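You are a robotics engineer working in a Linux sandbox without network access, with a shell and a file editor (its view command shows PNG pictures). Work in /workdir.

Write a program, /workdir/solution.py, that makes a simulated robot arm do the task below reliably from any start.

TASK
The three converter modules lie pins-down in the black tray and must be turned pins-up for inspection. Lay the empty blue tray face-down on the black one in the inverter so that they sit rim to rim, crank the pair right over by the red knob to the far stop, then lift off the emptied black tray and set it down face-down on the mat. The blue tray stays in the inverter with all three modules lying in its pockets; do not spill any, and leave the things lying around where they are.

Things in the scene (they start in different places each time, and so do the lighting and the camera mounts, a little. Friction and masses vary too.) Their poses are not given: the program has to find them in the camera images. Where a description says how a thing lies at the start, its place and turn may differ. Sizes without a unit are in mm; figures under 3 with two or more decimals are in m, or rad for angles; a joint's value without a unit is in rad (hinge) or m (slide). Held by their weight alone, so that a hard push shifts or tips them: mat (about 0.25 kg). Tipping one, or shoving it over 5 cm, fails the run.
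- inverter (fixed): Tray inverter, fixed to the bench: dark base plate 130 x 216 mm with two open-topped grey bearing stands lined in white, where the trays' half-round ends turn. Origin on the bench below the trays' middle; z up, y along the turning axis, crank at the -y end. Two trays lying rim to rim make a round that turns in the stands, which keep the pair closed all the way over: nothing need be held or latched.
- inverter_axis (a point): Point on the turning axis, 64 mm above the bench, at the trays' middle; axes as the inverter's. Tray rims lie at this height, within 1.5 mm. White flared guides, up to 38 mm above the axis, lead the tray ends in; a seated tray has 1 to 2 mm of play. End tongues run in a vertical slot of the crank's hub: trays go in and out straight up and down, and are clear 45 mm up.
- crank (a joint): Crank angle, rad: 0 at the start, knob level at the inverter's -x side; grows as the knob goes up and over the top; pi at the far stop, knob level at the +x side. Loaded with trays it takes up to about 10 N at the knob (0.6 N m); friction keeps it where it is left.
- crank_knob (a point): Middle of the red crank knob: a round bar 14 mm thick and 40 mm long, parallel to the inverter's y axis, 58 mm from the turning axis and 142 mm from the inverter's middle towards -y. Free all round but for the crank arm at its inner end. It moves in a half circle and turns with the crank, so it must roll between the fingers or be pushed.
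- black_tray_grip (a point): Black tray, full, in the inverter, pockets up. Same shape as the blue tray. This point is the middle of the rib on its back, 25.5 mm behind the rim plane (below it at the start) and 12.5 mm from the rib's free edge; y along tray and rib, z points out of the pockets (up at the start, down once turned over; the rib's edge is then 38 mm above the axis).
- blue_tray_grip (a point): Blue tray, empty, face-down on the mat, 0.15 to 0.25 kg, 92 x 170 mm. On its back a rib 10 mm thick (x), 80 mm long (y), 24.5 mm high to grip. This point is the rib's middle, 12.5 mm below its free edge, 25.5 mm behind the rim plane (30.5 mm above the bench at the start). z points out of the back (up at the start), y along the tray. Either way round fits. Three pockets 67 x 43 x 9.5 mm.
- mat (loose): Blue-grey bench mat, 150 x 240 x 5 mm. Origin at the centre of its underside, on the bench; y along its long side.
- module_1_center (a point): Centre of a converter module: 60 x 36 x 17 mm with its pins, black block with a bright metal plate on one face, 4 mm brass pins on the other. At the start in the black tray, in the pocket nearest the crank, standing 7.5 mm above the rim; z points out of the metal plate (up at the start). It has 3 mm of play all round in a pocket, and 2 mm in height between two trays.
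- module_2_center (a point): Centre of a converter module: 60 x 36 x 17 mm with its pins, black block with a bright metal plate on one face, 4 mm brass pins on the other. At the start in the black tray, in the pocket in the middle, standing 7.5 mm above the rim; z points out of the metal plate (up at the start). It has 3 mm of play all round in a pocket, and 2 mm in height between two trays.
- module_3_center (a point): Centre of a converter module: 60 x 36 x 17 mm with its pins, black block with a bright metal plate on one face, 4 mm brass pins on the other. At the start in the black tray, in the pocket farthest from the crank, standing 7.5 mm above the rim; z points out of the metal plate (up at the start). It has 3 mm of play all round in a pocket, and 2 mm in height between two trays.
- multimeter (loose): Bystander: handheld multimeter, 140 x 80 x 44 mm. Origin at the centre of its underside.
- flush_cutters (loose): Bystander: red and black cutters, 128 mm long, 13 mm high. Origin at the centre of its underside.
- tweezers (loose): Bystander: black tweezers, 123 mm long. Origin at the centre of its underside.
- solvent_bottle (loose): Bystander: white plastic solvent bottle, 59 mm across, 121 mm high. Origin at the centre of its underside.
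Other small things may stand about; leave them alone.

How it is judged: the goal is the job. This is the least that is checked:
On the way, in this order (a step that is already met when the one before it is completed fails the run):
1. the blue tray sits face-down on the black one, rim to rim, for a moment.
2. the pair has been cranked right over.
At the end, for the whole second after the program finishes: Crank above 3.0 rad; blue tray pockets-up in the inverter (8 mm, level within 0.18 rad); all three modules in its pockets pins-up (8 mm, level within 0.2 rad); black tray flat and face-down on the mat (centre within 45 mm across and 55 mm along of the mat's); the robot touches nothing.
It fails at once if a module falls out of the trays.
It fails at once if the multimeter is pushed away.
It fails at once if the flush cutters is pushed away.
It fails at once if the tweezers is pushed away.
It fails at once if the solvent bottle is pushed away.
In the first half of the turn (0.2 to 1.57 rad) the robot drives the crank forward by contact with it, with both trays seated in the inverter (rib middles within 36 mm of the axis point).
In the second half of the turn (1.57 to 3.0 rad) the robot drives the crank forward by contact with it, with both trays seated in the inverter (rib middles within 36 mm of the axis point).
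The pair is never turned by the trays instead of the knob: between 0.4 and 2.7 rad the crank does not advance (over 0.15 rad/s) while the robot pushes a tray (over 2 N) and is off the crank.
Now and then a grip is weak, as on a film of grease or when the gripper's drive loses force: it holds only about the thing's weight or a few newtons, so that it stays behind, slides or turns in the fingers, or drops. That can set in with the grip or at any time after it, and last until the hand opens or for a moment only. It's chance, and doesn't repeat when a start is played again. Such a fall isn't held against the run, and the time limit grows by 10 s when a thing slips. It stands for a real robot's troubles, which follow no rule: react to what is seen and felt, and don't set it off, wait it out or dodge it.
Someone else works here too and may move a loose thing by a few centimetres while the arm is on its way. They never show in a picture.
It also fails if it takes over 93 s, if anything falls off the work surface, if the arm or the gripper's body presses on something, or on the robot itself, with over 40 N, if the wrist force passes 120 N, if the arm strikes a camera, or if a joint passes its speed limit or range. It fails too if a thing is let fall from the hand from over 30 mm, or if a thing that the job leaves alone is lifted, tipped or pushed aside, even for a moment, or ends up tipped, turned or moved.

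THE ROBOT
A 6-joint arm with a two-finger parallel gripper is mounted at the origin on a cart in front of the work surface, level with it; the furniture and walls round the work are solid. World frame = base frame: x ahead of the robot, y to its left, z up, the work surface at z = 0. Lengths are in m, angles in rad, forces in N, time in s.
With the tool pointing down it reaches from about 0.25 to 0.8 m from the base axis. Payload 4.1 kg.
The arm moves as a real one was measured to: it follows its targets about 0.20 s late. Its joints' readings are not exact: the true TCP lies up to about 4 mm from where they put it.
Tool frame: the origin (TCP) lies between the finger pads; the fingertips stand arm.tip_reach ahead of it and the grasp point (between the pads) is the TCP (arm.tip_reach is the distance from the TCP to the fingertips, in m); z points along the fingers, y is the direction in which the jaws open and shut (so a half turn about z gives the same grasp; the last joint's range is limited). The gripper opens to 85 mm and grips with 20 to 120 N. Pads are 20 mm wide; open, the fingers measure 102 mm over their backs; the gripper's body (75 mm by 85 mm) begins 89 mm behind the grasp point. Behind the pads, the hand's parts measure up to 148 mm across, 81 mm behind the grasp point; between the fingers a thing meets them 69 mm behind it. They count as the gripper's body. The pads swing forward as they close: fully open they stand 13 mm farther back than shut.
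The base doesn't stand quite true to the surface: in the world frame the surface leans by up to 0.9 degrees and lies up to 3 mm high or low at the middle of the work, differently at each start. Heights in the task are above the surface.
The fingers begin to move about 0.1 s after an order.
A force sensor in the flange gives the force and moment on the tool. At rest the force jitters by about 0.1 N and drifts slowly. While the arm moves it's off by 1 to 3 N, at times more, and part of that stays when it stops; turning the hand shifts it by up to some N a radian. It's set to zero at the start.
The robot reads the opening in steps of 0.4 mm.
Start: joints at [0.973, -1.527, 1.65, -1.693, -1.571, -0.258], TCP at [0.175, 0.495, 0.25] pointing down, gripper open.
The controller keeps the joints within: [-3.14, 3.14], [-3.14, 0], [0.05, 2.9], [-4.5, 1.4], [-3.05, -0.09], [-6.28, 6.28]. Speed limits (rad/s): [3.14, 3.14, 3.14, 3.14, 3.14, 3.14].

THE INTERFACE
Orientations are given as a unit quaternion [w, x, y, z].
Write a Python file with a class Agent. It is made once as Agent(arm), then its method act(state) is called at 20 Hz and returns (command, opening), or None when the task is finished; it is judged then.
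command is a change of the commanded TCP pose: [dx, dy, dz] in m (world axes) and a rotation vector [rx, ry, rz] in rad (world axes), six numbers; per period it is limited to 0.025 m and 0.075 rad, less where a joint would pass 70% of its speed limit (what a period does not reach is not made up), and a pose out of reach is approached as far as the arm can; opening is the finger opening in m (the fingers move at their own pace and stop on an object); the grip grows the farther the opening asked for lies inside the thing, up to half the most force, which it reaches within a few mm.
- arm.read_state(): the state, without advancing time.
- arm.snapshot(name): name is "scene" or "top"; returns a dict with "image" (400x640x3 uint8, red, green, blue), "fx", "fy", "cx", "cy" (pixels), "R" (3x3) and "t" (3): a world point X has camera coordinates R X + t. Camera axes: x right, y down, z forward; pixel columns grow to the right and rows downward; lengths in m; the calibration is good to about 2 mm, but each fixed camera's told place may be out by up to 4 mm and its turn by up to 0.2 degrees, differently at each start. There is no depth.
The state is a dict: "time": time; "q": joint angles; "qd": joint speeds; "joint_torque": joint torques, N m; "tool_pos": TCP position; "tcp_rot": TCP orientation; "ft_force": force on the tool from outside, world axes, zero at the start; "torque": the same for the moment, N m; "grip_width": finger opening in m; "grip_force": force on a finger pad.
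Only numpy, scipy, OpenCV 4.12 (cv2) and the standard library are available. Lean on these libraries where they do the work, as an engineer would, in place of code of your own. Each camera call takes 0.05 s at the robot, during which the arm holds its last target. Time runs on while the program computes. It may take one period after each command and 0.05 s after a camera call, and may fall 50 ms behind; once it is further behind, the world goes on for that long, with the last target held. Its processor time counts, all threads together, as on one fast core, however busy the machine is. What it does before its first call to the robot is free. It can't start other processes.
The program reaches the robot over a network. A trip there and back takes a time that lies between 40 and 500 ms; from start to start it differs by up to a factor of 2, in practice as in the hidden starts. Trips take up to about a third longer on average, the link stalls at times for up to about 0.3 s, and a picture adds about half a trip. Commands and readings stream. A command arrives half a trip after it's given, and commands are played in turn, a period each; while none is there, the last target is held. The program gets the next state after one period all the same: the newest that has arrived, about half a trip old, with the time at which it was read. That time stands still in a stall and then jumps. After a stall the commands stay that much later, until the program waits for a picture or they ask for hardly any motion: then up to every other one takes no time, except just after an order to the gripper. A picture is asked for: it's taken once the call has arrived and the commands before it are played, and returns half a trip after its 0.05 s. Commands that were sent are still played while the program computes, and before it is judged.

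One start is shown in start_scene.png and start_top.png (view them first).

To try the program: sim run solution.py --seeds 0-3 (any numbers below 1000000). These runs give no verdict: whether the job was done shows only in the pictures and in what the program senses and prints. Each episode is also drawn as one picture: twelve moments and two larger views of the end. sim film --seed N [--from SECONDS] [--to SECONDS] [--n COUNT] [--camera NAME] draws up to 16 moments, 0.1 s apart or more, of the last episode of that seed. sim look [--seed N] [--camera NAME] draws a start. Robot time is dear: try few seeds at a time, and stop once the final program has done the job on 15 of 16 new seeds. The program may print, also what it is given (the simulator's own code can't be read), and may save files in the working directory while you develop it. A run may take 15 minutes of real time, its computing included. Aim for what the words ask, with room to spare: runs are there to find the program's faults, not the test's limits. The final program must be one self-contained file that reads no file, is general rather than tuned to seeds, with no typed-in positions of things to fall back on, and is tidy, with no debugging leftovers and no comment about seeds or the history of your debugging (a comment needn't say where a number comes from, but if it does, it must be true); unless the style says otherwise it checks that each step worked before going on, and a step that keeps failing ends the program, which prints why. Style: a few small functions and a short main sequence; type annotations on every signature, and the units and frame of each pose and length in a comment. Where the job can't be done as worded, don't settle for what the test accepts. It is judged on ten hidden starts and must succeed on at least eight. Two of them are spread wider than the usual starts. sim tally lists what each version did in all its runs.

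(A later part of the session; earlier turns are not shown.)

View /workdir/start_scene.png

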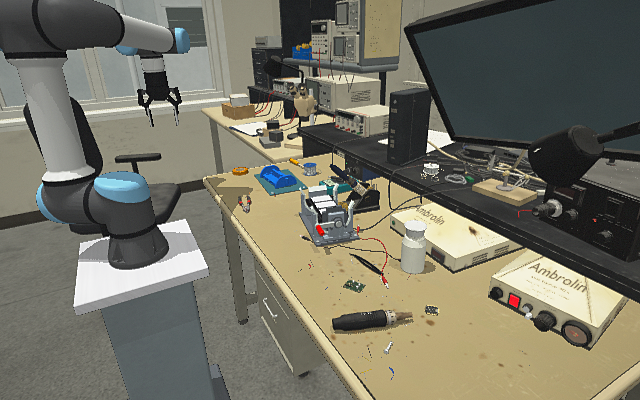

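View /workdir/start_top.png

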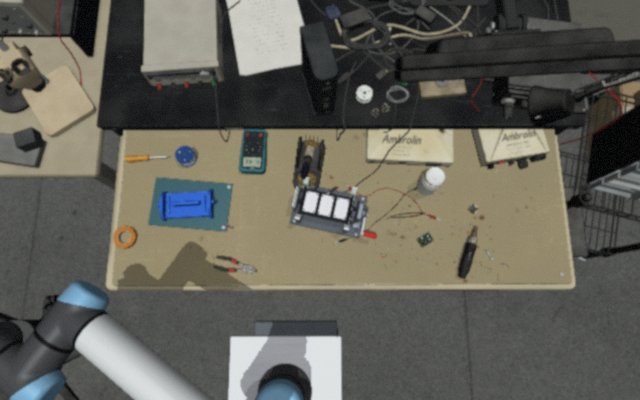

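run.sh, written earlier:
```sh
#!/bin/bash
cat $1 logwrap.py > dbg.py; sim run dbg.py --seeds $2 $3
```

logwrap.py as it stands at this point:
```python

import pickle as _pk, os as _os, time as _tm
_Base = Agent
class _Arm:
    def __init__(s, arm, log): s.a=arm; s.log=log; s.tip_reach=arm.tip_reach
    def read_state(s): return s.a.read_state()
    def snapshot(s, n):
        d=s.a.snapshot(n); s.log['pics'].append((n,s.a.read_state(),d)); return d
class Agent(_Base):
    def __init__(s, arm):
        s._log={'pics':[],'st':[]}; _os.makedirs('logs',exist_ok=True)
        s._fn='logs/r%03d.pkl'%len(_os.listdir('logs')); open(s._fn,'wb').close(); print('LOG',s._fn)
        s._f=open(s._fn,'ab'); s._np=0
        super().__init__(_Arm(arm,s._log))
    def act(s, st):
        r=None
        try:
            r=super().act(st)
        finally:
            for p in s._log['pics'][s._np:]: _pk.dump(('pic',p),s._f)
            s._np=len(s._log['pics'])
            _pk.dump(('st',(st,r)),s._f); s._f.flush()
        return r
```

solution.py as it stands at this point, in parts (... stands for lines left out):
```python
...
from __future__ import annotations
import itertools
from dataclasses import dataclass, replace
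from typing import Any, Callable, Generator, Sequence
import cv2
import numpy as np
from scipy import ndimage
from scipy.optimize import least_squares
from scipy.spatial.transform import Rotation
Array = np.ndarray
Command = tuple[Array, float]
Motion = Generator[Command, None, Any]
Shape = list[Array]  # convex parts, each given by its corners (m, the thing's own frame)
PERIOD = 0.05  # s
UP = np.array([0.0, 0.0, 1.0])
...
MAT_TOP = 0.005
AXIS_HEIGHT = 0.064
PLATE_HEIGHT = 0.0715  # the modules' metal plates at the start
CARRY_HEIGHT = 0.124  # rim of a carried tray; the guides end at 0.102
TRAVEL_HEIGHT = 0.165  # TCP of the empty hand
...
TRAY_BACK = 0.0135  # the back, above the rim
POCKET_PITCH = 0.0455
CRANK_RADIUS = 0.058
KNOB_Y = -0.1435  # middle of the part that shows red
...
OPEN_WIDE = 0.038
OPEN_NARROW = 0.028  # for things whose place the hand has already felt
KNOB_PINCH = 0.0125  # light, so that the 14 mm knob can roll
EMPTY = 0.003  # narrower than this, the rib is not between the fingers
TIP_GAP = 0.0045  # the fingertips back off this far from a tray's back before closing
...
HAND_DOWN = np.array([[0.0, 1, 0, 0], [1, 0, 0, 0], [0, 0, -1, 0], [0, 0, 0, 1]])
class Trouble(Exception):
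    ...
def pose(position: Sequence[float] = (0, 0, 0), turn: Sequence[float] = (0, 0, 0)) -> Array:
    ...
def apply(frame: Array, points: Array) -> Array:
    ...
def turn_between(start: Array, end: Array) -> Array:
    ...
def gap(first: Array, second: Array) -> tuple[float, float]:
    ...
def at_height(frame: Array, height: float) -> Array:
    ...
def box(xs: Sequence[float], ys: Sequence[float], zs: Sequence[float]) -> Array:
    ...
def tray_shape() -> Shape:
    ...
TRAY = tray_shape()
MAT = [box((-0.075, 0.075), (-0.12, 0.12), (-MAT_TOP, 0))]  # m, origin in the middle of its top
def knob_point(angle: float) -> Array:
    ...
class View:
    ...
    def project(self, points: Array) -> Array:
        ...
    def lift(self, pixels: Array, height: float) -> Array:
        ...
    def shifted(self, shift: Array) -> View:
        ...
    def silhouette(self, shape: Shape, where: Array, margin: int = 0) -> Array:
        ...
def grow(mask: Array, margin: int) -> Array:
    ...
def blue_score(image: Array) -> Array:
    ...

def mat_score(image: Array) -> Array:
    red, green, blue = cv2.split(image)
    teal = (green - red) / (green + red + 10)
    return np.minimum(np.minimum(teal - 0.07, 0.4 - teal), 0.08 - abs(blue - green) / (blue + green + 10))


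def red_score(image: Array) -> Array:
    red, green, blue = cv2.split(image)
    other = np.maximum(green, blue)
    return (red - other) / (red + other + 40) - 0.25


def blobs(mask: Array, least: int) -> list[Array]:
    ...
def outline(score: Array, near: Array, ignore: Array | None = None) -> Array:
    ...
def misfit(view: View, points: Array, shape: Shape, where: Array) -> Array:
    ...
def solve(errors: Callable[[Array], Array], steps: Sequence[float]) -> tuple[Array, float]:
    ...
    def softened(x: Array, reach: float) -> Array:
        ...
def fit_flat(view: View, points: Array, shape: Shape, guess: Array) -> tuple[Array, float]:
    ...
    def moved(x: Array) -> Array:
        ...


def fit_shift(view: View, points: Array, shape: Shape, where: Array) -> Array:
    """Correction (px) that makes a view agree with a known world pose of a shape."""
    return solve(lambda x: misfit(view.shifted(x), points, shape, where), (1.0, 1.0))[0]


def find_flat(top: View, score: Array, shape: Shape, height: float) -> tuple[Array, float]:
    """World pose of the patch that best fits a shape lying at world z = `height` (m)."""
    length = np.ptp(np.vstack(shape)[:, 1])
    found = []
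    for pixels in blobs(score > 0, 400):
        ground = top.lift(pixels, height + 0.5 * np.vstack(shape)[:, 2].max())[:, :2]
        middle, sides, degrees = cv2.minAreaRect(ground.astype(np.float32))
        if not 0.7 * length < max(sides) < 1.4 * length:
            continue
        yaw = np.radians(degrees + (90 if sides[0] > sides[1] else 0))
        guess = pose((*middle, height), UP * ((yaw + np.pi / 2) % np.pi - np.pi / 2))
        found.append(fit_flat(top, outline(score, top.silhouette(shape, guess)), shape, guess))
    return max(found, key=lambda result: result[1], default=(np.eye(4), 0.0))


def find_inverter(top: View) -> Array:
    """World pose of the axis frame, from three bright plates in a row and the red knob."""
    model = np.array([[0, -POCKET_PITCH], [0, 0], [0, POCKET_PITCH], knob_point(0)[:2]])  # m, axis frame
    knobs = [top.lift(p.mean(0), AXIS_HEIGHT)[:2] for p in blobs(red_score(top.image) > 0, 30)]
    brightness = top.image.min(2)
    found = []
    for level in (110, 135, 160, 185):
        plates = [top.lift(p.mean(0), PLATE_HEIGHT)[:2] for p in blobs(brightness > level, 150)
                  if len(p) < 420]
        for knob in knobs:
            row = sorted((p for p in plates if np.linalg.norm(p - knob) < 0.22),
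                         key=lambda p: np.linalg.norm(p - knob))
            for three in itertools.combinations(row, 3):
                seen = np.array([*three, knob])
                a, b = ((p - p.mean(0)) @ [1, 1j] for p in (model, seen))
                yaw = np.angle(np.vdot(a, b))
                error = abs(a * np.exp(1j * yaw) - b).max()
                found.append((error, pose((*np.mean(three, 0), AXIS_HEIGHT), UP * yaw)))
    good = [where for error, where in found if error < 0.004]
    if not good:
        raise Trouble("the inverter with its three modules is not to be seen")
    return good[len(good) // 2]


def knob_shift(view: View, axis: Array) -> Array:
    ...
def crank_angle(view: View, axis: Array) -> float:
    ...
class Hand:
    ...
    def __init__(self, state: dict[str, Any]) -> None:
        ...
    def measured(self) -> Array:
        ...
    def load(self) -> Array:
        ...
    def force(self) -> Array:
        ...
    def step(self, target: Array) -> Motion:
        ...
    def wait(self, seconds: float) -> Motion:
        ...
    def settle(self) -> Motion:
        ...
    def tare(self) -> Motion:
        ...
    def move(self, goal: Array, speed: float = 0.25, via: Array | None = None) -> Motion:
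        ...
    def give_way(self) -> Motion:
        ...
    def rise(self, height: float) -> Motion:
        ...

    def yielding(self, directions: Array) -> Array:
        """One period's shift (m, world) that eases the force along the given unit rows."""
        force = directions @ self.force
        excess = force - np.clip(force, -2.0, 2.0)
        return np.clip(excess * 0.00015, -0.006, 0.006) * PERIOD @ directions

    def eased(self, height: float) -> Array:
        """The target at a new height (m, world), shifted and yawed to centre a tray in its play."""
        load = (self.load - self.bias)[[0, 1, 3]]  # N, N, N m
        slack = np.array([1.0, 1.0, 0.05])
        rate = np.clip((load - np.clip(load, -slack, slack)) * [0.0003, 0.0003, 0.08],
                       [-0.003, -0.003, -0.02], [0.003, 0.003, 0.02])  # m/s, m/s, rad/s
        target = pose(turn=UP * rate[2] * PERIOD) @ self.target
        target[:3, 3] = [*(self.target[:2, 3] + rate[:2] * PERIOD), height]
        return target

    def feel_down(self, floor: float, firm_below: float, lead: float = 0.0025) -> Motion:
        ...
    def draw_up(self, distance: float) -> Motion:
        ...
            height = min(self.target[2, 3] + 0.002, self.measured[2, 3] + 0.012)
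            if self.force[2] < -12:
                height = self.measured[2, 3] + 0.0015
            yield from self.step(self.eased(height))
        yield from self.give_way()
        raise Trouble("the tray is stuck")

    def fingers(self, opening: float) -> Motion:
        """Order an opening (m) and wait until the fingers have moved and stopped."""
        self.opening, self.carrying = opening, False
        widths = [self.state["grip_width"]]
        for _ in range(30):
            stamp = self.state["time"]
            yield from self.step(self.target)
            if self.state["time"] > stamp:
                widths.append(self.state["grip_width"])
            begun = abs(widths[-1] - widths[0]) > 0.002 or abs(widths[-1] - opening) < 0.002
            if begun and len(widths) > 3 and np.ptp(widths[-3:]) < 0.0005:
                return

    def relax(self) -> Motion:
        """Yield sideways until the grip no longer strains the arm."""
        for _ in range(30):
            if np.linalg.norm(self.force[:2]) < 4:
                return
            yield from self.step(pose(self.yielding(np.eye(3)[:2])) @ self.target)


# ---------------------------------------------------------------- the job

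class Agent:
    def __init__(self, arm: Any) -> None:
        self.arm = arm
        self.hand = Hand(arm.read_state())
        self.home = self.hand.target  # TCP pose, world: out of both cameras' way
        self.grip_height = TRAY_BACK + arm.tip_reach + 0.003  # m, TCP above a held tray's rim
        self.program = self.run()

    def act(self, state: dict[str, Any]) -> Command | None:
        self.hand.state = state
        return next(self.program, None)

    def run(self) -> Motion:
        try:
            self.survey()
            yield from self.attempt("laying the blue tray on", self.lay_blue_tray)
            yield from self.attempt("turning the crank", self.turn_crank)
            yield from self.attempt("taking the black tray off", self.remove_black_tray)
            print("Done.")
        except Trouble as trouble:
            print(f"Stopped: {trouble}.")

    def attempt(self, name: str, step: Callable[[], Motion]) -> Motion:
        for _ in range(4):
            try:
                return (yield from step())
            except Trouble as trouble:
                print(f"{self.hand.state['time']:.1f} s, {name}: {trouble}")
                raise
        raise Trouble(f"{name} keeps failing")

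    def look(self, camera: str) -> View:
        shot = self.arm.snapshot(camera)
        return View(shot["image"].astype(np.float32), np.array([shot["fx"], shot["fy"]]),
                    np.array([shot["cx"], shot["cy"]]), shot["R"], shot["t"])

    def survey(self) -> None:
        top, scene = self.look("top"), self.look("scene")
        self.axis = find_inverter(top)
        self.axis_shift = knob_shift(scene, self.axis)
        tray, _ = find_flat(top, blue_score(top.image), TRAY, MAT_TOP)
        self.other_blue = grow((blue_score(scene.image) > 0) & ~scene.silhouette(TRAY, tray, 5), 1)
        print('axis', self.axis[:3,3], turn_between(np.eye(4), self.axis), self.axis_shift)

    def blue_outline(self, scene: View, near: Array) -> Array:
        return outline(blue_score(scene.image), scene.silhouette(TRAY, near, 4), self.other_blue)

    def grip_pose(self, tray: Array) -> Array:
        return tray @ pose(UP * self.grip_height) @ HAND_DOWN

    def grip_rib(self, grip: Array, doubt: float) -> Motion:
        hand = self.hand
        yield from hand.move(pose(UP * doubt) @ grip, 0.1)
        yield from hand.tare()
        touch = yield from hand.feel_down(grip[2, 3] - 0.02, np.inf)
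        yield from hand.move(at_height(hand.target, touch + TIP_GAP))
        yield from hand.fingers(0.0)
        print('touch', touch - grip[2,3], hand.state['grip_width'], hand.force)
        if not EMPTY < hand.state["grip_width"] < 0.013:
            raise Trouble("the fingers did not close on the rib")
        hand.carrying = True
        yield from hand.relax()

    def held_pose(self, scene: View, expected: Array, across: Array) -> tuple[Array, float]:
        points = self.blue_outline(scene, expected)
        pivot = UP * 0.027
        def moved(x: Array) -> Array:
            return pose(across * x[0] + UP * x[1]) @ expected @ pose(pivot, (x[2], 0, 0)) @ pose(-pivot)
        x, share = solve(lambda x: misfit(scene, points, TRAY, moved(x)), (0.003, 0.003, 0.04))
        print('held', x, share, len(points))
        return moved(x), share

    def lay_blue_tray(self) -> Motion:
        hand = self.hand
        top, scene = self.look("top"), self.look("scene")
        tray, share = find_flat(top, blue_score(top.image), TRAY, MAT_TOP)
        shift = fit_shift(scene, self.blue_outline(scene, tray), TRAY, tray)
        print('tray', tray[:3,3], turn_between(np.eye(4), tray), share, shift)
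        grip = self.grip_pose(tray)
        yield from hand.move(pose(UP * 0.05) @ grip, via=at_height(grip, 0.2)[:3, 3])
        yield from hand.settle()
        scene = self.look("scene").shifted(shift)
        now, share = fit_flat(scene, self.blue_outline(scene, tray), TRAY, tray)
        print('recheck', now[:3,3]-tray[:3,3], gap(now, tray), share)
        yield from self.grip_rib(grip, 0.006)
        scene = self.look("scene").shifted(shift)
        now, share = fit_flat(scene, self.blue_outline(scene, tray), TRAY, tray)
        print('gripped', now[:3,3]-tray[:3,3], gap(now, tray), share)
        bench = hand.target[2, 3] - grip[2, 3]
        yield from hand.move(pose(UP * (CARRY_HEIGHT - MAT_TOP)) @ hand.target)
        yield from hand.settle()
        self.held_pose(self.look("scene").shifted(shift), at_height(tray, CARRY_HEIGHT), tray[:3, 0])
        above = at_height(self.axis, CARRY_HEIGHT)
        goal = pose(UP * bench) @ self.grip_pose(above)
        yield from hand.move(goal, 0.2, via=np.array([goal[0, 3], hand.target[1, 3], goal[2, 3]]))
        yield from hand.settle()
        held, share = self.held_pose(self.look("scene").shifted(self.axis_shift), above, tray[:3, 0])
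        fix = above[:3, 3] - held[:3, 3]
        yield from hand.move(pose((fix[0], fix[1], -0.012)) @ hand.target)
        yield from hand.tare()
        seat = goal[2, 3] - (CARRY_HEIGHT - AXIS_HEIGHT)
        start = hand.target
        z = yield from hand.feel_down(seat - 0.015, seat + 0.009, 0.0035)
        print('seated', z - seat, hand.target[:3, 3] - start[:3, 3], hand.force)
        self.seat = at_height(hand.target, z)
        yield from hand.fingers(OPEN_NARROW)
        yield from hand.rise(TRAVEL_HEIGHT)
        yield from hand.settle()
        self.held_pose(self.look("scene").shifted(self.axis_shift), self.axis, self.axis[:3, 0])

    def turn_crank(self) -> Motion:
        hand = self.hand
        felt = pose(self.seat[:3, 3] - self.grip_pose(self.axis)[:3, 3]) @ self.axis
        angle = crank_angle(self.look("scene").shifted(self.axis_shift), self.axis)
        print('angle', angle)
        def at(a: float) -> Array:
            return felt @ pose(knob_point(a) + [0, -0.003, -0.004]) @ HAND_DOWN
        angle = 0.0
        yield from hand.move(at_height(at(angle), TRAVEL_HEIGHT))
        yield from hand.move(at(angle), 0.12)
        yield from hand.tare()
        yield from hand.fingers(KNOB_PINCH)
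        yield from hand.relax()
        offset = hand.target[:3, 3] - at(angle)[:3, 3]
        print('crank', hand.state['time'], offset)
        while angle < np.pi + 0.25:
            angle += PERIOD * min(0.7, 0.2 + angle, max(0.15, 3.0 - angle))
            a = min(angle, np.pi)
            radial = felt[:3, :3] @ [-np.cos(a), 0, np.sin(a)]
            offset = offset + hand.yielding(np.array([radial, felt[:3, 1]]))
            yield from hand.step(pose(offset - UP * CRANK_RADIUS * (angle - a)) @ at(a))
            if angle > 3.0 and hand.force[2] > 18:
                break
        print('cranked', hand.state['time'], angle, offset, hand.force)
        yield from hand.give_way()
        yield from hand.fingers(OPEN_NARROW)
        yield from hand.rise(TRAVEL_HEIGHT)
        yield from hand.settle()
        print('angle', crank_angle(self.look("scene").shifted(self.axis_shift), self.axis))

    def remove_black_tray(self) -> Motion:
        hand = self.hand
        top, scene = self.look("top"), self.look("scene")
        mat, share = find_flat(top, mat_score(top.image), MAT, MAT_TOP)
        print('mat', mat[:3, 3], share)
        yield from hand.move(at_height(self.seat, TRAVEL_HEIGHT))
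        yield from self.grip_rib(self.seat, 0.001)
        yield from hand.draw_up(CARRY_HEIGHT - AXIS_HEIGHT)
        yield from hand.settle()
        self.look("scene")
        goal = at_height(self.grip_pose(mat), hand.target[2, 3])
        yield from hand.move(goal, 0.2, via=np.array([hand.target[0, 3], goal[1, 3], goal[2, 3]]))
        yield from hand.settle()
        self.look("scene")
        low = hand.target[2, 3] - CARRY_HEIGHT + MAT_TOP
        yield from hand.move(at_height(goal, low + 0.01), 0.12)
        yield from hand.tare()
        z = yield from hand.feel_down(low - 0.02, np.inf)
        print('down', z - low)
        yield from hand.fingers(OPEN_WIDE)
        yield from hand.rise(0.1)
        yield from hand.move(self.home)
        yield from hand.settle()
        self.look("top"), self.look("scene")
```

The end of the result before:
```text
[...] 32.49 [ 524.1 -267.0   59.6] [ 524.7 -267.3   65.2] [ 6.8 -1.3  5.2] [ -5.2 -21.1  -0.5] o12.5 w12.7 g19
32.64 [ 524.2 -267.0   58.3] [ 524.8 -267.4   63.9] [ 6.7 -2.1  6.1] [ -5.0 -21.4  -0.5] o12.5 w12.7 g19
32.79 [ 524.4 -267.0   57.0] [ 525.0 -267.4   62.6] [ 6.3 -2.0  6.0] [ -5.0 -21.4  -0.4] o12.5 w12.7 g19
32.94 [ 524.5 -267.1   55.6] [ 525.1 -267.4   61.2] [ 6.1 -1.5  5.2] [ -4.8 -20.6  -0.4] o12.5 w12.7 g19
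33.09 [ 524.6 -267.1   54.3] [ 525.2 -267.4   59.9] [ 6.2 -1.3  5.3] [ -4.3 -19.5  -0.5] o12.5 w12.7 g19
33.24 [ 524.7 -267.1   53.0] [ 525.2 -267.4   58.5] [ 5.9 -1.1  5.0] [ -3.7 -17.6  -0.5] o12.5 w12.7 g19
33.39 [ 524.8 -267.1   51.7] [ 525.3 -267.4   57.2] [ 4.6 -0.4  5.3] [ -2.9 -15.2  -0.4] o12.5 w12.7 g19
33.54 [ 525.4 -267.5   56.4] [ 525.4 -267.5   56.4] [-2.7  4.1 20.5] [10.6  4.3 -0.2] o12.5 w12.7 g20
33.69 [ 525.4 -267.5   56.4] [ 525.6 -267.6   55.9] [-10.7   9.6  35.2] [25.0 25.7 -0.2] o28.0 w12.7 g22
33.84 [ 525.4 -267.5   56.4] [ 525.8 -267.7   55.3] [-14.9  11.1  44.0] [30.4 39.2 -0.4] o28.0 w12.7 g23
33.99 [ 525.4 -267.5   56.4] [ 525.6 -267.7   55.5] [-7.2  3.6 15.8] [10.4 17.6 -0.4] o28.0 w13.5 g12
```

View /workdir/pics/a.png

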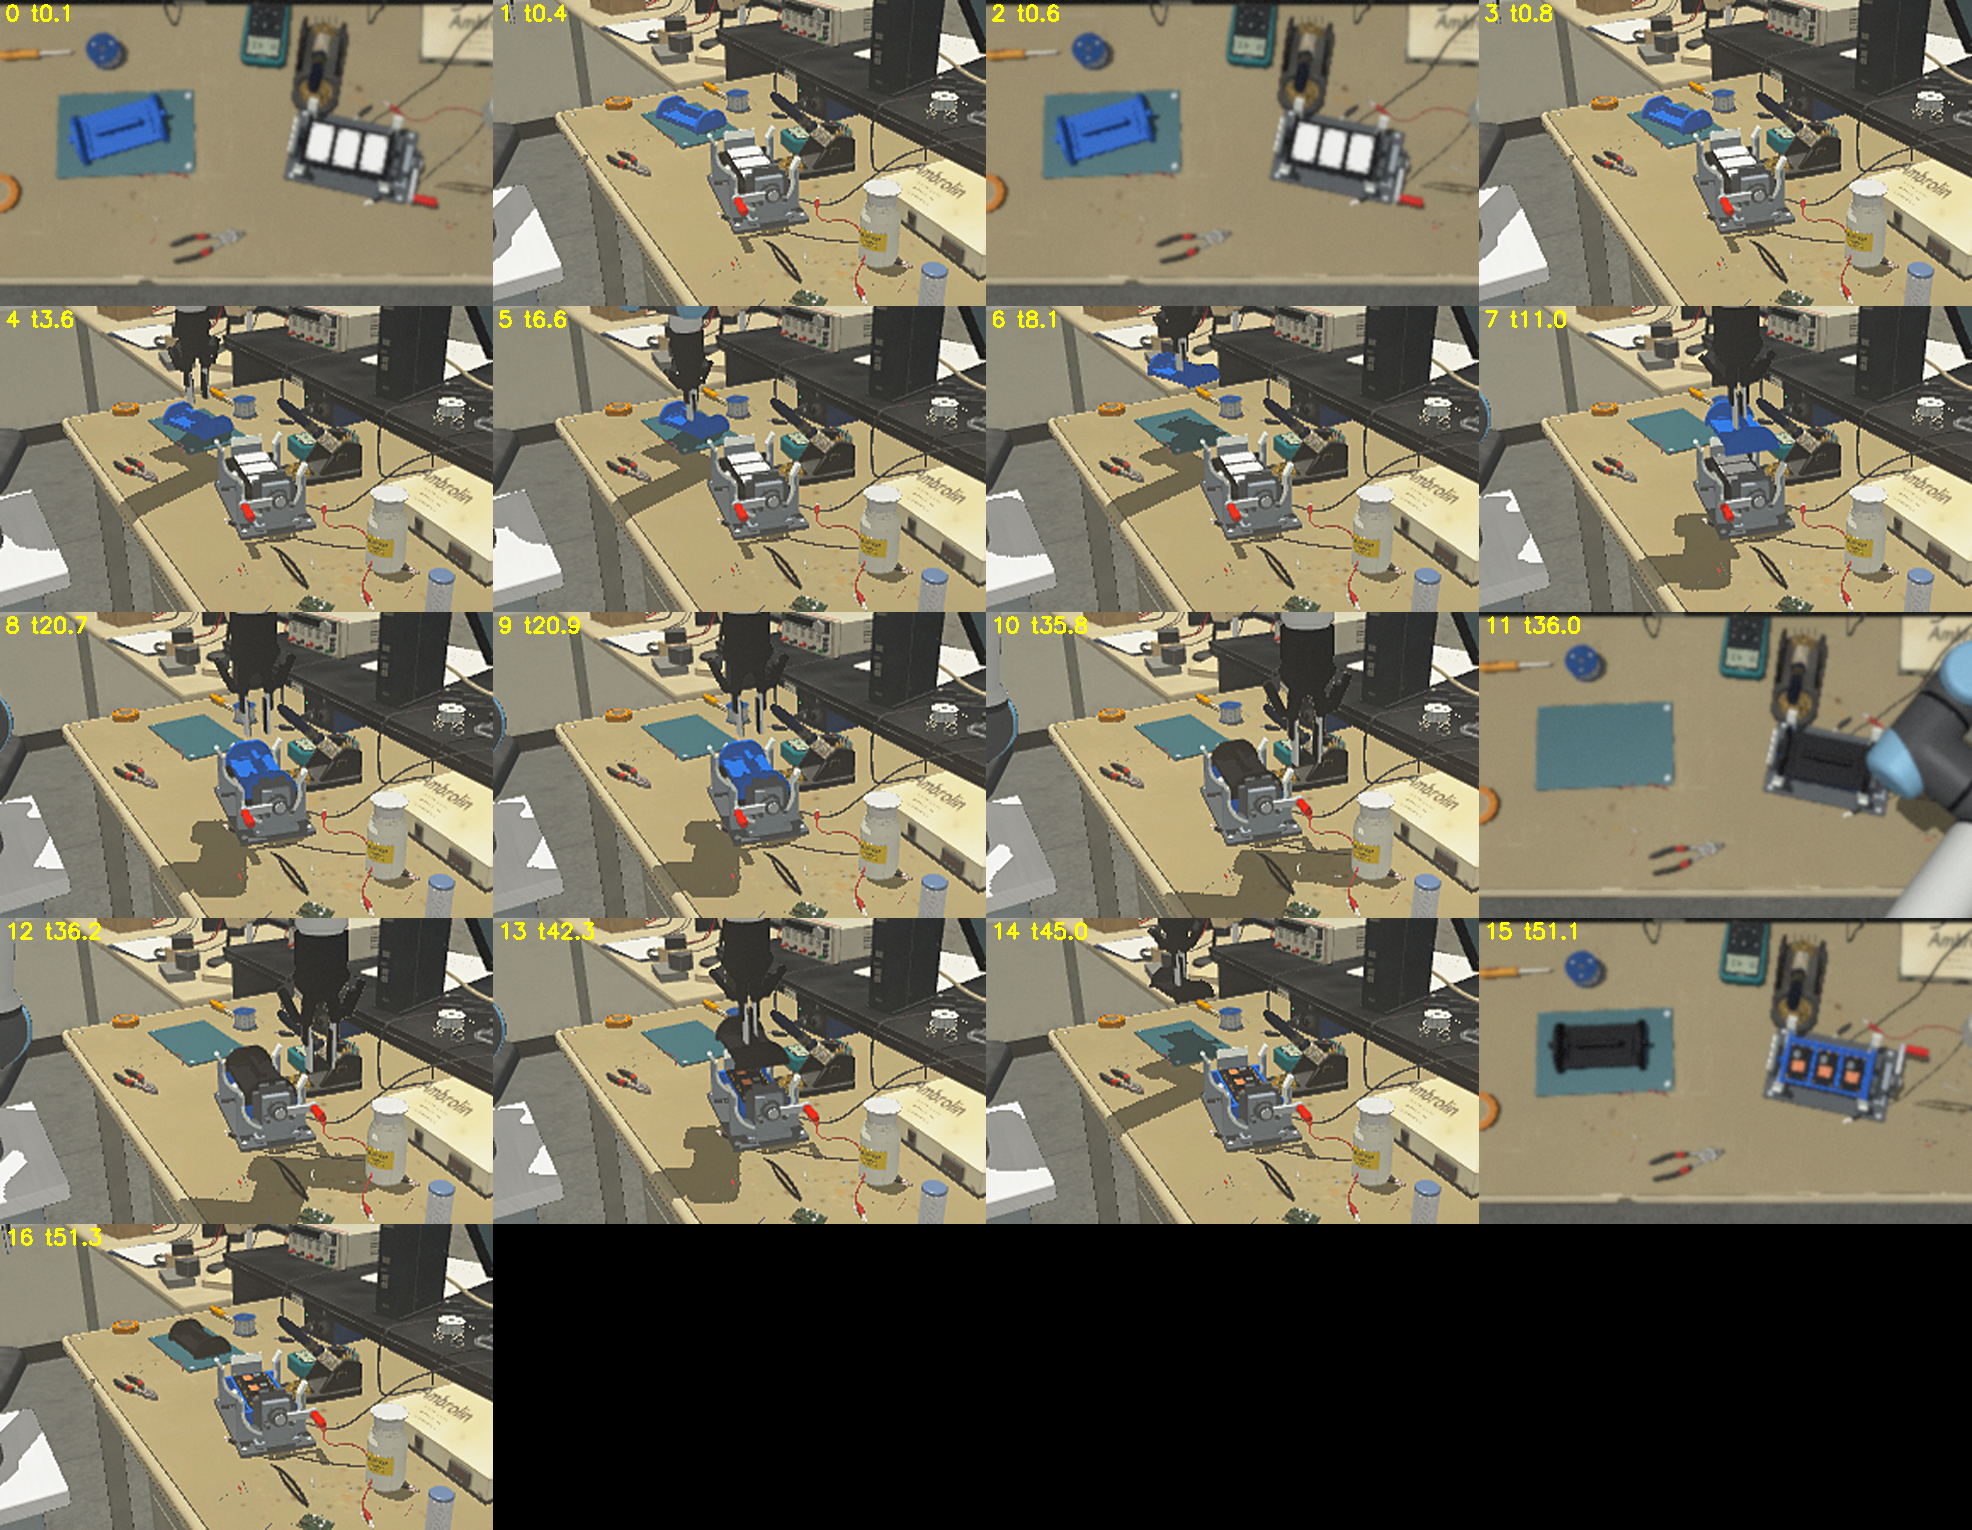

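```bash
cd /workdir; python3 - <<'E'
s=open('solution.py').read()
head=s[:s.index("# ---------------------------------------------------------------- the job")]
def rep(a,b):
    global head
    assert a in head,a
    head=head.replace(a,b)
rep("KNOB_Y =","KNOB_RADIUS = 0.007\nKNOB_Y =")
rep('''def red_score(''','''def black_score(image: Array) -> Array:
    bright = image.max(2)
    dark, usual = np.percentile(bright[::4, ::4], (5, 75))
    return np.minimum((dark + 0.25 * (usual - dark) - bright) / 100, 0.12 - (bright - image.min(2)) / 100)


def red_score(''')
rep('''def find_flat(''','''def fit_held(scene: View, points: Array, expected: Array, across: Array) -> tuple[Array, float]:
    """World pose of a tray that may lie off `expected` along `across` (unit, world), in height and in pitch."""
    pivot = UP * 0.027  # m, tray frame: where the pads hold the rib

    def moved(x: Array) -> Array:
        return pose(across * x[0] + UP * x[1]) @ expected @ pose(pivot, (x[2], 0, 0)) @ pose(-pivot)

    x, share = solve(lambda x: misfit(scene, points, TRAY, moved(x)), (0.003, 0.003, 0.04))
    return moved(x), share


def find_flat(''')
a=head.index("    def eased(");b=head.index("    def fingers(")
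head=head[:a]+'''    def eased(self, height: float, lean: Array | float = 0.0) -> Array:
        """The target at a new height (m, world), shifted and yawed away from what the load meets.

        `lean` (N, world axes) is a side force that the hand seeks to exert instead of none.
        """
        load = np.r_[(self.force + lean)[:2], (self.load - self.bias)[3]]  # N, N, N m
        slack = np.array([1.0, 1.0, 0.05])
        fastest = np.array([0.003, 0.003, 0.02])  # m/s, m/s, rad/s
        rate = np.clip((load - np.clip(load, -slack, slack)) * [0.0003, 0.0003, 0.08], -fastest, fastest)
        target = pose(turn=UP * rate[2] * PERIOD) @ self.target
        target[:3, 3] = [*(self.target[:2, 3] + rate[:2] * PERIOD), height]
        return target

    def feel_down(self, lowest: float, highest: float = np.inf, firm: float = 5.0,
                  lead: float = 0.0025, lean: Array | float = 0.0) -> Motion:
        """Sink until borne with `firm` (N) between two TCP heights (m, world); end at that height.

        The target stays within `lead` (m) of the tool, which bounds the force however late
        the link is. Above `highest` the hand slides off whatever it meets.
        """
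        reached, stuck = np.inf, 0
        while stuck < 35:
            height, borne = self.measured[2, 3], self.force[2] > firm
            if borne and height < highest:
                yield from self.step(at_height(self.target, height))
                return
            if height < lowest:
                raise Trouble("nothing was felt where something should be")
            reached, stuck = (height, 0) if height < reached - 0.0005 else (reached, stuck + 1)
            sunk = max(self.target[2, 3] - 0.001, height - (0.0015 if borne else lead))
            yield from self.step(self.eased(sunk, lean))
        yield from self.give_way()
        raise Trouble("the way down is blocked")

    def draw_up(self, goal: float) -> Motion:
        """Lift to a TCP height (m, world), yielding sideways and pulling only gently."""
        for _ in range(120):
            if self.target[2, 3] >= goal:
                return
            lead = 0.0015 if self.force[2] < -12 else 0.012  # m
            yield from self.step(self.eased(min(self.target[2, 3] + 0.002, self.measured[2, 3] + lead)))
        self.carrying = False
        yield from self.give_way()
        raise Trouble("the tray is stuck")

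'''+head[b:]
job='''# ---------------------------------------------------------------- the job

class Agent:
    """The job: lay the blue tray on, crank the pair over, take the black tray off."""

    def __init__(self, arm: Any) -> None:
        self.arm = arm
        self.hand = Hand(arm.read_state())
        self.home = self.hand.target  # TCP pose, world: out of both cameras' way
        self.grip = pose(UP * (TRAY_BACK + arm.tip_reach + 0.003)) @ HAND_DOWN  # TCP pose, tray frame
        self.program = self.run()

    def act(self, state: dict[str, Any]) -> Command | None:
        self.hand.state = state
        return next(self.program, None)

    def run(self) -> Motion:
        try:
            self.survey()
            yield from self.attempt("laying the blue tray on", self.lay_blue_tray)
            yield from self.attempt("turning the crank", self.turn_crank)
            yield from self.attempt("taking the black tray off", self.remove_black_tray)
            self.inspect()
            print("Done: the three modules lie pins-up in the blue tray.")
        except Trouble as trouble:
            print(f"Stopped: {trouble}.")

    def attempt(self, name: str, step: Callable[[bool], Motion]) -> Motion:
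        """Do a step, which is told whether it is a repeat; after a failure free the hand first."""
        for trial in range(4):
            try:
                return (yield from step(trial > 0))
            except Trouble as trouble:
                print(f"{self.hand.state['time']:.1f} s, {name}: {trouble}.")
            if self.hand.carrying:
                yield from self.hand.draw_up(self.rest[2, 3] + CARRY_HEIGHT - MAT_TOP)
                yield from self.carry_to_rest()
                yield from self.set_down()
            yield from self.let_go()
        raise Trouble(f"{name} keeps failing")

    # Looking

    def look(self, camera: str) -> View:
        shot = self.arm.snapshot(camera)
        return View(shot["image"].astype(np.float32), np.array([shot["fx"], shot["fy"]]),
                    np.array([shot["cx"], shot["cy"]]), shot["R"], shot["t"])

    def look_at_inverter(self) -> View:
        """A scene picture, corrected so that it agrees with the top camera at the inverter."""
        return self.look("scene").shifted(self.axis_shift)

    def survey(self) -> None:
        """Find the inverter, and note which blue things are not the tray."""
        top, scene = self.look("top"), self.look("scene")
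        self.axis = find_inverter(top)  # pose, world
        self.axis_shift = knob_shift(scene, self.axis)  # px
        self.seat = self.axis @ self.grip  # TCP pose, world, on a seated tray; refined by feel later
        tray, share = find_flat(top, blue_score(top.image), TRAY, MAT_TOP)
        if share < 0.7:
            raise Trouble("the blue tray is not to be seen")
        self.other_blue = grow((blue_score(scene.image) > 0) & ~scene.silhouette(TRAY, tray, 5), 1)
        print('axis', self.axis[:3,3], turn_between(np.eye(4), self.axis)[2], self.axis_shift) #D

    def blue_outline(self, scene: View, near: Array) -> Array:
        """Outline (px) of the blue tray in a scene picture, given about its world pose."""
        return outline(blue_score(scene.image), scene.silhouette(TRAY, near, 4), self.other_blue)

    def find_blue(self, top: View, scene: View) -> Array:
        """World pose of the blue tray, lying flat on the bench or, after a fall, in any attitude."""
        score = blue_score(top.image)
        flat, share = find_flat(top, score, TRAY, MAT_TOP)
        print('flat', flat[:3,3], turn_between(np.eye(4), flat)[2], share) #D
        if share > 0.9:
            return flat
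        scene = scene.shifted(self.axis_shift)
        from_top = outline(score, top.silhouette(TRAY, flat))
        found = []
        for height, pitch in itertools.product((0.03, 0.08), (-0.4, 0.0, 0.4)):
            guess = flat @ pose(turn=(pitch, 0, 0))
            guess[:3, 3] = top.lift(top.project(flat[:3, 3]), height)
            found.append(fit_free([(top, from_top), (scene, self.blue_outline(scene, guess))], guess))
        tray, share = max(found, key=lambda result: result[1])
        print('free', tray[:3,3], turn_between(np.eye(4), tray), share) #D
        if share < 0.6 or tray[2, 2] < 0.7:
            raise Trouble("the blue tray is not seen to lie back-up")
        return tray

    def blue_is_seated(self) -> bool:
        scene = self.look_at_inverter()
        tray, share = fit_held(scene, self.blue_outline(scene, self.axis), self.axis, self.axis[:3, 0])
        distance, angle = gap(tray, self.axis)
        print('seated?', (np.linalg.inv(self.axis) @ tray)[:3,3], angle, share) #D
        return share > 0.5 and distance < 0.006 and angle < 0.06

    def inspect(self) -> None:
        """Check that each pocket of the blue tray shows a module with its bright plate down."""
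        top = self.look("top")
        blue, bright = blue_score(top.image) > 0, top.image.min(2) > 140
        for y in (-POCKET_PITCH, 0, POCKET_PITCH):
            pocket = top.silhouette([box((-0.024, 0.024), (y - 0.012, y + 0.012), (0.003,))], self.axis)
            print('pocket', blue[pocket].mean(), bright[pocket].mean()) #D
            if blue[pocket].mean() > 0.3 or bright[pocket].mean() > 0.5:
                raise Trouble("a pocket of the blue tray holds no module pins-up")

    # Handling a tray

    def go_home(self) -> Motion:
        if gap(self.hand.target, self.home)[0] > 0.001:
            yield from self.hand.move(self.home)
            yield from self.hand.settle()

    def hover(self, grip: Array) -> Motion:
        """Bring the open hand from home to 50 mm short of a TCP pose (world)."""
        goal = grip @ pose(-UP * 0.05)
        self.hand.opening = OPEN_WIDE
        yield from self.hand.move(goal, via=at_height(goal, self.home[2, 3])[:3, 3])
        yield from self.hand.settle()

    def grip_rib(self, grip: Array, doubt: float) -> Motion:
        """Feel for the tray's back from `doubt` (m) above a TCP pose (world), then close on the rib."""
        hand = self.hand
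        yield from hand.move(pose(UP * doubt) @ grip, 0.1)
        yield from hand.tare()
        yield from hand.feel_down(grip[2, 3] - 0.02)
        yield from hand.move(pose(UP * TIP_GAP) @ hand.target)
        yield from hand.fingers(0.0)
        print('touch', hand.target[2,3] - grip[2,3], hand.state['grip_width'], hand.state['grip_force'], hand.force) #D
        if not EMPTY < hand.state["grip_width"] < 0.013:
            raise Trouble("the fingers did not close on the rib")
        hand.carrying = True
        yield from hand.relax()

    def carry(self, goal: Array) -> Motion:
        """Carry a tray to a TCP pose (world), on the path that keeps off the back of the bench."""
        front, back = sorted((self.hand.target[:3, 3], goal[:3, 3]), key=lambda point: point[0])
        yield from self.hand.move(goal, 0.2, via=np.array([front[0], back[1], max(front[2], back[2])]))
        yield from self.hand.settle()

    def carry_to_rest(self) -> Motion:
        yield from self.carry(pose(UP * (CARRY_HEIGHT - MAT_TOP)) @ self.rest)

    def set_down(self) -> Motion:
        """Lower the held tray until the mat bears it, at about the TCP pose `self.rest`."""
        yield from self.hand.move(pose(UP * 0.025) @ self.rest, 0.12)
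        yield from self.hand.tare()
        yield from self.hand.feel_down(self.rest[2, 3] - 0.025, firm=12.0, lead=0.004)
        print('down', self.hand.target[2,3] - self.rest[2,3]) #D

    def let_go(self) -> Motion:
        yield from self.hand.fingers(max(self.hand.opening, OPEN_NARROW))
        yield from self.hand.rise(TRAVEL_HEIGHT)
        yield from self.hand.settle()

    # The three steps

    def lay_blue_tray(self, again: bool) -> Motion:
        yield from self.go_home()
        if again and self.blue_is_seated():
            return
        across = yield from self.pick_blue_tray()
        above = at_height(self.axis, CARRY_HEIGHT)
        yield from self.carry(pose(UP * (self.rest[2, 3] - MAT_TOP - self.grip[2, 3])) @ above @ self.grip)
        for bias in (0.0, 0.0015, -0.0015):  # m, along the inverter's x
            try:
                yield from self.insert(above, across, bias)
                break
            except Trouble as trouble:
                if not self.hand.carrying or bias < 0:
                    raise
                print(f"{self.hand.state['time']:.1f} s, seating the blue tray: {trouble}.")
                yield from self.hand.draw_up(self.seat[2, 3] + CARRY_HEIGHT - AXIS_HEIGHT)
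                yield from self.hand.settle()
        yield from self.let_go()
        if not self.blue_is_seated():
            raise Trouble("the blue tray does not lie rim to rim with the black one")

    def pick_blue_tray(self) -> Motion:
        """Lift the blue tray; return the direction (unit, world) in which the fingers centred it."""
        hand = self.hand
        top, scene = self.look("top"), self.look("scene")
        tray = self.find_blue(top, scene)
        shift = fit_shift(scene, self.blue_outline(scene, tray), TRAY, tray)

        def displacement() -> Array:
            """Present pose of the tray in the frame of its first pose."""
            view = self.look("scene").shifted(shift)
            return np.linalg.inv(tray) @ fit_flat(view, self.blue_outline(view, tray), TRAY, tray)[0]

        yield from self.hover(tray @ self.grip)
        distance, angle = gap(displacement(), np.eye(4))
        print('recheck', distance, angle) #D
        if distance > 0.005 or angle > 0.08:
            raise Trouble("the blue tray has been moved")
        yield from self.grip_rib(tray @ self.grip, 0.007)
        moved = displacement()
        print('gripped', moved[:3,3]) #D
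        if abs(moved[1, 3]) > 0.007:
            hand.carrying = False
            raise Trouble("the rib is not gripped in its middle")
        if tray[2, 3] < 2 * MAT_TOP:
            self.rest = hand.target  # TCP pose, world, at which a held tray stands on the mat
        lift = pose(UP * max(CARRY_HEIGHT - tray[2, 3], 0.05))
        yield from hand.move(lift @ hand.target)
        yield from hand.settle()
        scene, expected = self.look("scene").shifted(shift), lift @ tray @ pose((moved[0, 3], 0, 0))
        held, share = fit_held(scene, self.blue_outline(scene, expected), expected, tray[:3, 0])
        distance, angle = gap(held, expected)
        print('lifted', distance, angle, share) #D
        if share < 0.4 or distance > 0.009 or angle > 0.1:
            raise Trouble("the blue tray has slid in the fingers")
        return tray[:3, 0]

    def insert(self, above: Array, across: Array, bias: float) -> Motion:
        """Line the held tray up with the world pose `above` by sight, then seat it by feel."""
        hand = self.hand
        scene = self.look_at_inverter()
        held, share = fit_held(scene, self.blue_outline(scene, above), above, across)
        print('held', (np.linalg.inv(above) @ held)[:3,3], gap(held, above)[1], share) #D
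        if share < 0.4:
            raise Trouble("the blue tray is not seen in the hand")
        if gap(held, above)[1] < 0.04:  # a pitch this small is within the camera's error
            held[:3, :3] = above[:3, :3]
        in_hand = np.linalg.inv(held) @ hand.target  # TCP pose, tray frame
        # The far guide is one smooth flare while the hub has ledges, so keep to the far guide.
        self.seat = self.axis @ pose((bias, 0.001, 0)) @ in_hand
        height = self.seat[2, 3]
        yield from hand.move(pose(UP * 0.046) @ self.seat)
        yield from hand.tare()
        yield from hand.feel_down(height - 0.014, height + 0.008, lead=0.0035, lean=3.0 * self.axis[:3, 1])
        print('seat', (hand.target[:3,3]-self.seat[:3,3]) @ self.axis[:3,:3], turn_between(self.seat, hand.target)[2], hand.state['time']) #D
        self.seat = hand.target @ np.linalg.inv(in_hand) @ pose((0, 0, 0)) @ self.grip if gap(held, above)[1] else hand.target

    def turn_crank(self, again: bool) -> Motion:
        hand = self.hand
        axis = pose(self.seat[:3, 3] - (self.axis @ self.grip)[:3, 3]) @ self.axis  # as the arm feels it
        first = max(crank_angle(self.look_at_inverter(), self.axis), 0.0) if again else 0.0

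        def on_knob(angle: float) -> Array:
            """TCP pose (world) at a crank angle; on the way up the knob rolls towards the fingertips."""
            rolled = KNOB_RADIUS * (min(angle, np.pi / 2) - min(first, np.pi / 2))
            return axis @ pose(knob_point(angle) + [0, -0.002, rolled - 0.005]) @ HAND_DOWN

        hand.opening = OPEN_WIDE
        yield from hand.move(at_height(on_knob(first), max(TRAVEL_HEIGHT, hand.target[2, 3])))
        yield from hand.move(on_knob(first), 0.12)
        yield from hand.tare()
        yield from hand.fingers(KNOB_PINCH)
        yield from hand.relax()
        yield from self.sweep(on_knob, axis, first, max(first, np.pi - 0.15))
        yield from hand.feel_down(axis[2, 3] - 0.02, firm=15.0)
        print('stop', hand.state['time'], hand.target[2,3] - axis[2,3]) #D
        yield from self.let_go()
        angle = crank_angle(self.look_at_inverter(), self.axis)
        print('angle', angle) #D
        if angle < np.pi - 0.07:
            raise Trouble(f"the crank stands at {angle:.2f} rad, short of the far stop")

    def sweep(self, on_knob: Callable[[float], Array], axis: Array, first: float, last: float) -> Motion:
        """Lead the knob from one crank angle to another (rad), yielding across its path."""
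        hand = self.hand
        offset = hand.target[:3, 3] - on_knob(first)[:3, 3]  # m, world
        slack = 0
        for u in np.linspace(0, 1, int(np.sqrt(last - first) * 3.0 / PERIOD) + 2)[1:]:
            angle = first + (last - first) * u * u * (3 - 2 * u)
            radial = axis[:3, :3] @ [-np.cos(angle), 0, np.sin(angle)]
            offset = offset + hand.yielding(np.array([radial, axis[:3, 1]]))
            yield from hand.step(pose(offset) @ on_knob(angle))
            slack = slack + 1 if hand.state["grip_force"] < 1.0 else 0
            if slack > 8 or np.linalg.norm(hand.force) > 35:
                yield from hand.give_way()
                raise Trouble("the knob does not follow the hand")

    def remove_black_tray(self, again: bool) -> Motion:
        hand = self.hand
        if again:
            yield from self.go_home()
        top, scene = self.look("top"), self.look("scene")
        mat = find_mat(top)
        shift = fit_shift(scene, mat_outline(scene, mat), MAT, mat)
        if is_covered(top, self.axis):
            hand.opening = OPEN_NARROW
            yield from hand.move(at_height(self.seat, TRAVEL_HEIGHT))
            yield from self.grip_rib(self.seat, 0.012 if again else 0.001)
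            start = AXIS_HEIGHT
        else:
            tray = find_black(top)
            if lies_on(tray, mat):
                return
            yield from self.hover(tray @ self.grip)
            yield from self.grip_rib(tray @ self.grip, 0.007)
            start = MAT_TOP
        self.rest = at_height(mat @ self.grip, self.rest[2, 3])
        yield from hand.draw_up(hand.target[2, 3] + CARRY_HEIGHT - start)
        yield from self.carry_to_rest()
        scene = self.look("scene").shifted(shift)
        now, share = fit_flat(scene, mat_outline(scene, mat), MAT, mat)
        print('mat', mat[:3,3], gap(now, mat), share) #D
        if share > 0.4 and gap(now, mat)[0] > 0.008:
            self.rest = at_height(now @ self.grip, self.rest[2, 3])
            yield from self.carry_to_rest()
        yield from self.set_down()
        yield from self.let_go()
        yield from self.go_home()
        top = self.look("top")
        if not lies_on(find_black(top), find_mat(top)):
            raise Trouble("the black tray does not lie well on the mat")
'''
rep('''def find_flat(''','''def fit_free(outlines: list[tuple[View, Array]], guess: Array) -> tuple[Array, float]:
    """World pose of a tray in any attitude near `guess`, from its outlines (px) in several views."""
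    def errors(x: Array) -> Array:
        return np.concatenate([misfit(view, points, TRAY, guess @ pose(x[:3], x[3:]))
                               for view, points in outlines])

    x, share = solve(errors, (0.003, 0.003, 0.003, 0.04, 0.08, 0.04))
    return guess @ pose(x[:3], x[3:]), share


def find_flat(''')
rep('''def find_inverter(''','''def find_mat(top: View) -> Array:
    """World pose of the mat's top."""
    mat, share = find_flat(top, mat_score(top.image), MAT, MAT_TOP)
    print('find mat', share) #D
    if share < 0.4:
        raise Trouble("the mat is not to be seen")
    return mat


def mat_outline(view: View, near: Array) -> Array:
    """Outline (px) of the mat, given about its world pose."""
    return outline(mat_score(view.image), view.silhouette(MAT, near))


def find_black(top: View) -> Array:
    """World pose of the black tray, lying flat on the mat or the bench."""
    tray, share = find_flat(top, black_score(top.image), TRAY, MAT_TOP)
    print('find black', tray[:3,3], share) #D
    if share < 0.6:
        raise Trouble("the black tray is not seen to lie flat")
    return tray


def lies_on(tray: Array, mat: Array) -> bool:
    """Whether a tray's half-round ends stand wholly on the mat (world poses)."""
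    corners = apply(np.linalg.inv(mat) @ tray, box((-0.046, 0.046), (-0.075, 0.075), (0,)))
    return bool(np.all(abs(corners[:, :2]) < MAT[0][:, :2].max(0)))


def is_covered(top: View, axis: Array) -> bool:
    """Whether the turned-over blue tray, at the world pose `axis`, is still hidden by the black one."""
    face = top.silhouette([box((-0.034, 0.034), (-0.066, 0.066), (0,))], axis)
    print('covered', np.mean(blue_score(top.image)[face] > 0)) #D
    return bool(np.mean(blue_score(top.image)[face] > 0) < 0.05)


def find_inverter(''')
job=job.replace("self.seat = hand.target @ np.linalg.inv(in_hand) @ pose((0, 0, 0)) @ self.grip if gap(held, above)[1] else hand.target",
"self.seat = at_height(pose(hand.target[:3, 3] - (self.axis @ self.grip)[:3, 3]) @ self.axis @ self.grip, hand.target[2, 3])")
open('solution.py','w').write(head+job)
E
sed -i 's/^_Base = Agent/np.set_printoptions(precision=4,suppress=True,legacy="1.25")\n_Base = Agent/' logwrap.py
./run.sh solution.py 5-8
```

```text
seed 5: ran (52.58 s, 0.79 s of it while the program computed)
  peaks (forces smoothed over 0.04 s; joint_speed as a share of its limit): {'wrist_N': 39.04, 'joint_speed': 0.35}
  printed:
    LOG logs/r004.pkl
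    axis [ 0.4603 -0.0531  0.064 ] -0.10266200720533221 [ 1.0872 -0.0039]
    flat [0.4909 0.202  0.005 ] 0.3178469181481654 0.9903381642512077
    recheck 0.0002949908302826701 0.002250594795644872
    touch 0.002569077037163081 0.005984 62.42112436884781 [ 0.5297 -0.1555  0.2426]
    gripped [0.0042 0.0001 0.    ]
    lifted 0.0002791739416519607 0.00018914936101054993 0.823170731707317
    held [0.0005 0.0001 0.0037] 0.006129284281048514 0.7354497354497355
    seat [-0.0003  0.0025 -0.0016] 0.0 17.4167
    seated? [-0.001   0.     -0.0004] 0.00036280751898232205 0.6421052631578947
    stop 30.0583 0.001876456268455784
    angle 3.149999999999998
    find mat 0.7185430463576159
    covered 0.0
    touch 0.0012641356547689747 0.0056099999999999995 62.217362005321775 [ 0.3223  0.1253 -1.0095]
    mat [0.4943 0.2132 0.005 ] (0.002463446011969828, 0.0008704757220272106) 0.5909090909090909
    down 0.0010406394282644338
    find black [0.4952 0.212  0.005 ] 0.5584415584415584
    48.1 s, taking the black tray off: the black tray is not seen to lie flat.
    find mat 0.6470588235294118
    covered 0.35625
    find black [ 0.6548 -0.066   0.005 ] 0.5613207547169812
    48.6 s, taking the black tray off: the black tray is not seen to lie flat.
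    find mat 0.6842105263157895
    covered 0.35714285714285715
    find black [ 0.655  -0.0659  0.005 ] 0.5679611650485437
    49.5 s, taking the black tray off: the black tray is not seen to lie flat.
    find mat 0.6986754966887417
    covered 0.35535714285714287
    find black [0.4958 0.2088 0.005 ] 0.5632183908045977
    50.3 s, taking the black tray off: the black tray is not seen to lie flat.
    Stopped: taking the black tray off keeps failing.
seed 6: ran (48.58 s, 0.22 s of it while the program computed)
  peaks (forces smoothed over 0.04 s; joint_speed as a share of its limit): {'wrist_N': 39.31, 'joint_speed': 0.31}
  printed:
    LOG logs/r006.pkl
    axis [ 0.4985 -0.08    0.064 ] -0.05569300807734165 [-0.8359 -2.418 ]
    flat [0.4659 0.2914 0.005 ] -0.2647442665051434 1.0
    recheck 7.492804631993775e-05 0.008015000076910103
    touch 0.004097191262792101 0.005984 62.54516925516782 [0.7473 1.0068 1.0933]
    gripped [0.0021 0.0008 0.    ]
    lifted 0.0008452218167744954 0.015427781638612147 0.6602564102564102
    held [ 0.0068 -0.002  -0.0019] 0.020218177225922885 0.7577319587628866
    seat [ 0.0004  0.0032 -0.0052] -0.00038618699751513815 16.2417
    seated? [ 0.     -0.0001 -0.004 ] 0.004074238510806368 0.6752577319587629
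    stop 29.3 0.0033610387206651215
    angle 3.1799999999999984
    find mat 0.8333333333333334
    covered 0.0
    touch 0.0009553081996962753 0.0056099999999999995 62.288146102800965 [ 0.0088 -0.1618 -1.9958]
    mat [0.4646 0.2744 0.005 ] (0.00590995881892695, 0.018361059410298704) 0.7473684210526316
    down 0.00047405608095464624
    find black [0.469  0.2714 0.005 ] 0.6979166666666666
    find mat 0.8221476510067114
    pocket 0.0 0.0
    pocket 0.0 0.0
    pocket 0.018867924528301886 0.0
    Done: the three modules lie pins-up in the blue tray.
seed 7: ran (49.64 s, 0.55 s of it while the program computed)
  peaks (forces smoothed over 0.04 s; joint_speed as a share of its limit): {'wrist_N': 29.41, 'joint_speed': 0.31}
  printed:
    LOG logs/r005.pkl
    axis [ 0.524  -0.0591  0.064 ] -0.1200547629690861 [-0.8115  0.1862]
    flat [0.4976 0.1838 0.005 ] 0.01264785897974933 1.0
    recheck 0.0005029273539815378 0.013348419320421382
    touch 0.004173149549739852 0.005984 62.40409061414539 [ 0.6104 -0.0039  0.048 ]
    gripped [0.005  0.0002 0.    ]
    lifted 0.0006559424199308188 0.0008416296979663685 0.7666666666666667
    held [0.0069 0.001  0.0023] 0.0047084289014986775 0.7374301675977654
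    seat [ 0.0008  0.0027 -0.0021] -0.001344832811506593 16.1
    seated? [ 0.0011  0.0004 -0.0013] 0.015500253453195681 0.625
    stop 29.225 0.0027920993937133876
    angle 3.1399999999999983
    find mat 1.0
    covered 0.0
    touch 0.0014861248844768304 0.0056099999999999995 62.17859612312168 [ 0.2541 -0.3941 -2.1476]
    mat [0.5151 0.2118 0.005 ] (0.0015801763382387237, 0.0008050452006250452) 0.6485148514851485
    down 0.0018154491249625995
    find black [0.5179 0.2108 0.005 ] 0.5706521739130435
    46.0 s, taking the black tray off: the black tray is not seen to lie flat.
    find mat 0.993103448275862
    covered 0.43474646716541976
    find black [0.5182 0.2108 0.005 ] 0.5721925133689839
    46.5 s, taking the black tray off: the black tray is not seen to lie flat.
    find mat 0.9965753424657534
    covered 0.43308395677472983
    find black [0.5177 0.2111 0.005 ] 0.5421052631578948
    47.1 s, taking the black tray off: the black tray is not seen to lie flat.
    find mat 0.99644128113879
    covered 0.4372402327514547
    find black [0.5179 0.2103 0.005 ] 0.6292134831460674
    pocket 0.03048780487804878 0.0
    pocket 0.042682926829268296 0.0
    pocket 0.0 0.0
    Done: the three modules lie pins-up in the blue tray.
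seed 8: ran (53.23 s, 0.16 s of it while the program computed)
  peaks (forces smoothed over 0.04 s; joint_speed as a share of its limit): {'wrist_N': 36.59, 'joint_speed': 0.3}
  printed:
    LOG logs/r004.pkl
    axis [ 0.4874 -0.1259  0.064 ] 0.12703587574591738 [ 0.4519 -1.5074]
    flat [0.5064 0.1914 0.005 ] -0.08201093981961939 1.0
    recheck 0.0014700740462194187 0.007160903348275854
    touch -0.0004653325913686751 0.005984 62.465421706438065 [0.6765 0.7336 0.651 ]
    gripped [0.0027 0.0014 0.    ]
    lifted 0.0011973149000392444 0.01768451415824018 0.7027027027027027
    held [ 0.0043 -0.0016 -0.0037] 0.026077108152277907 0.7669902912621359
    seat [ 0.0012  0.0034 -0.0051] -0.00023095641460167378 18.8167
    seated? [ 0.0003 -0.0003 -0.0041] 0.009743846573365996 0.6401869158878505
    stop 32.8667 0.0021065540938233346
    angle 3.1599999999999984
    find mat 0.6618705035971223
    covered 0.0
    touch 0.0012278814538577154 0.0056099999999999995 62.139047272503376 [ 0.2355  0.3278 -0.7876]
    mat [0.5149 0.2178 0.005 ] (0.0077141392582097705, 0.000513403184235698) 0.735
    down 0.000823345992047031
    find black [0.5152 0.2134 0.005 ] 0.6560509554140127
    find mat 0.572463768115942
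    pocket 0.0 0.048484848484848485
    pocket 0.0058823529411764705 0.052941176470588235
    pocket 0.0 0.04242424242424243
    Done: the three modules lie pins-up in the blue tray.
seed 5 drawn, picture: /workdir/pics/film_20_5.png
seed 6 drawn, picture: /workdir/pics/film_20_6.png
seed 7 drawn, picture: /workdir/pics/film_20_7.png
seed 8 drawn, picture: /workdir/pics/film_20_8.png
4 run
```

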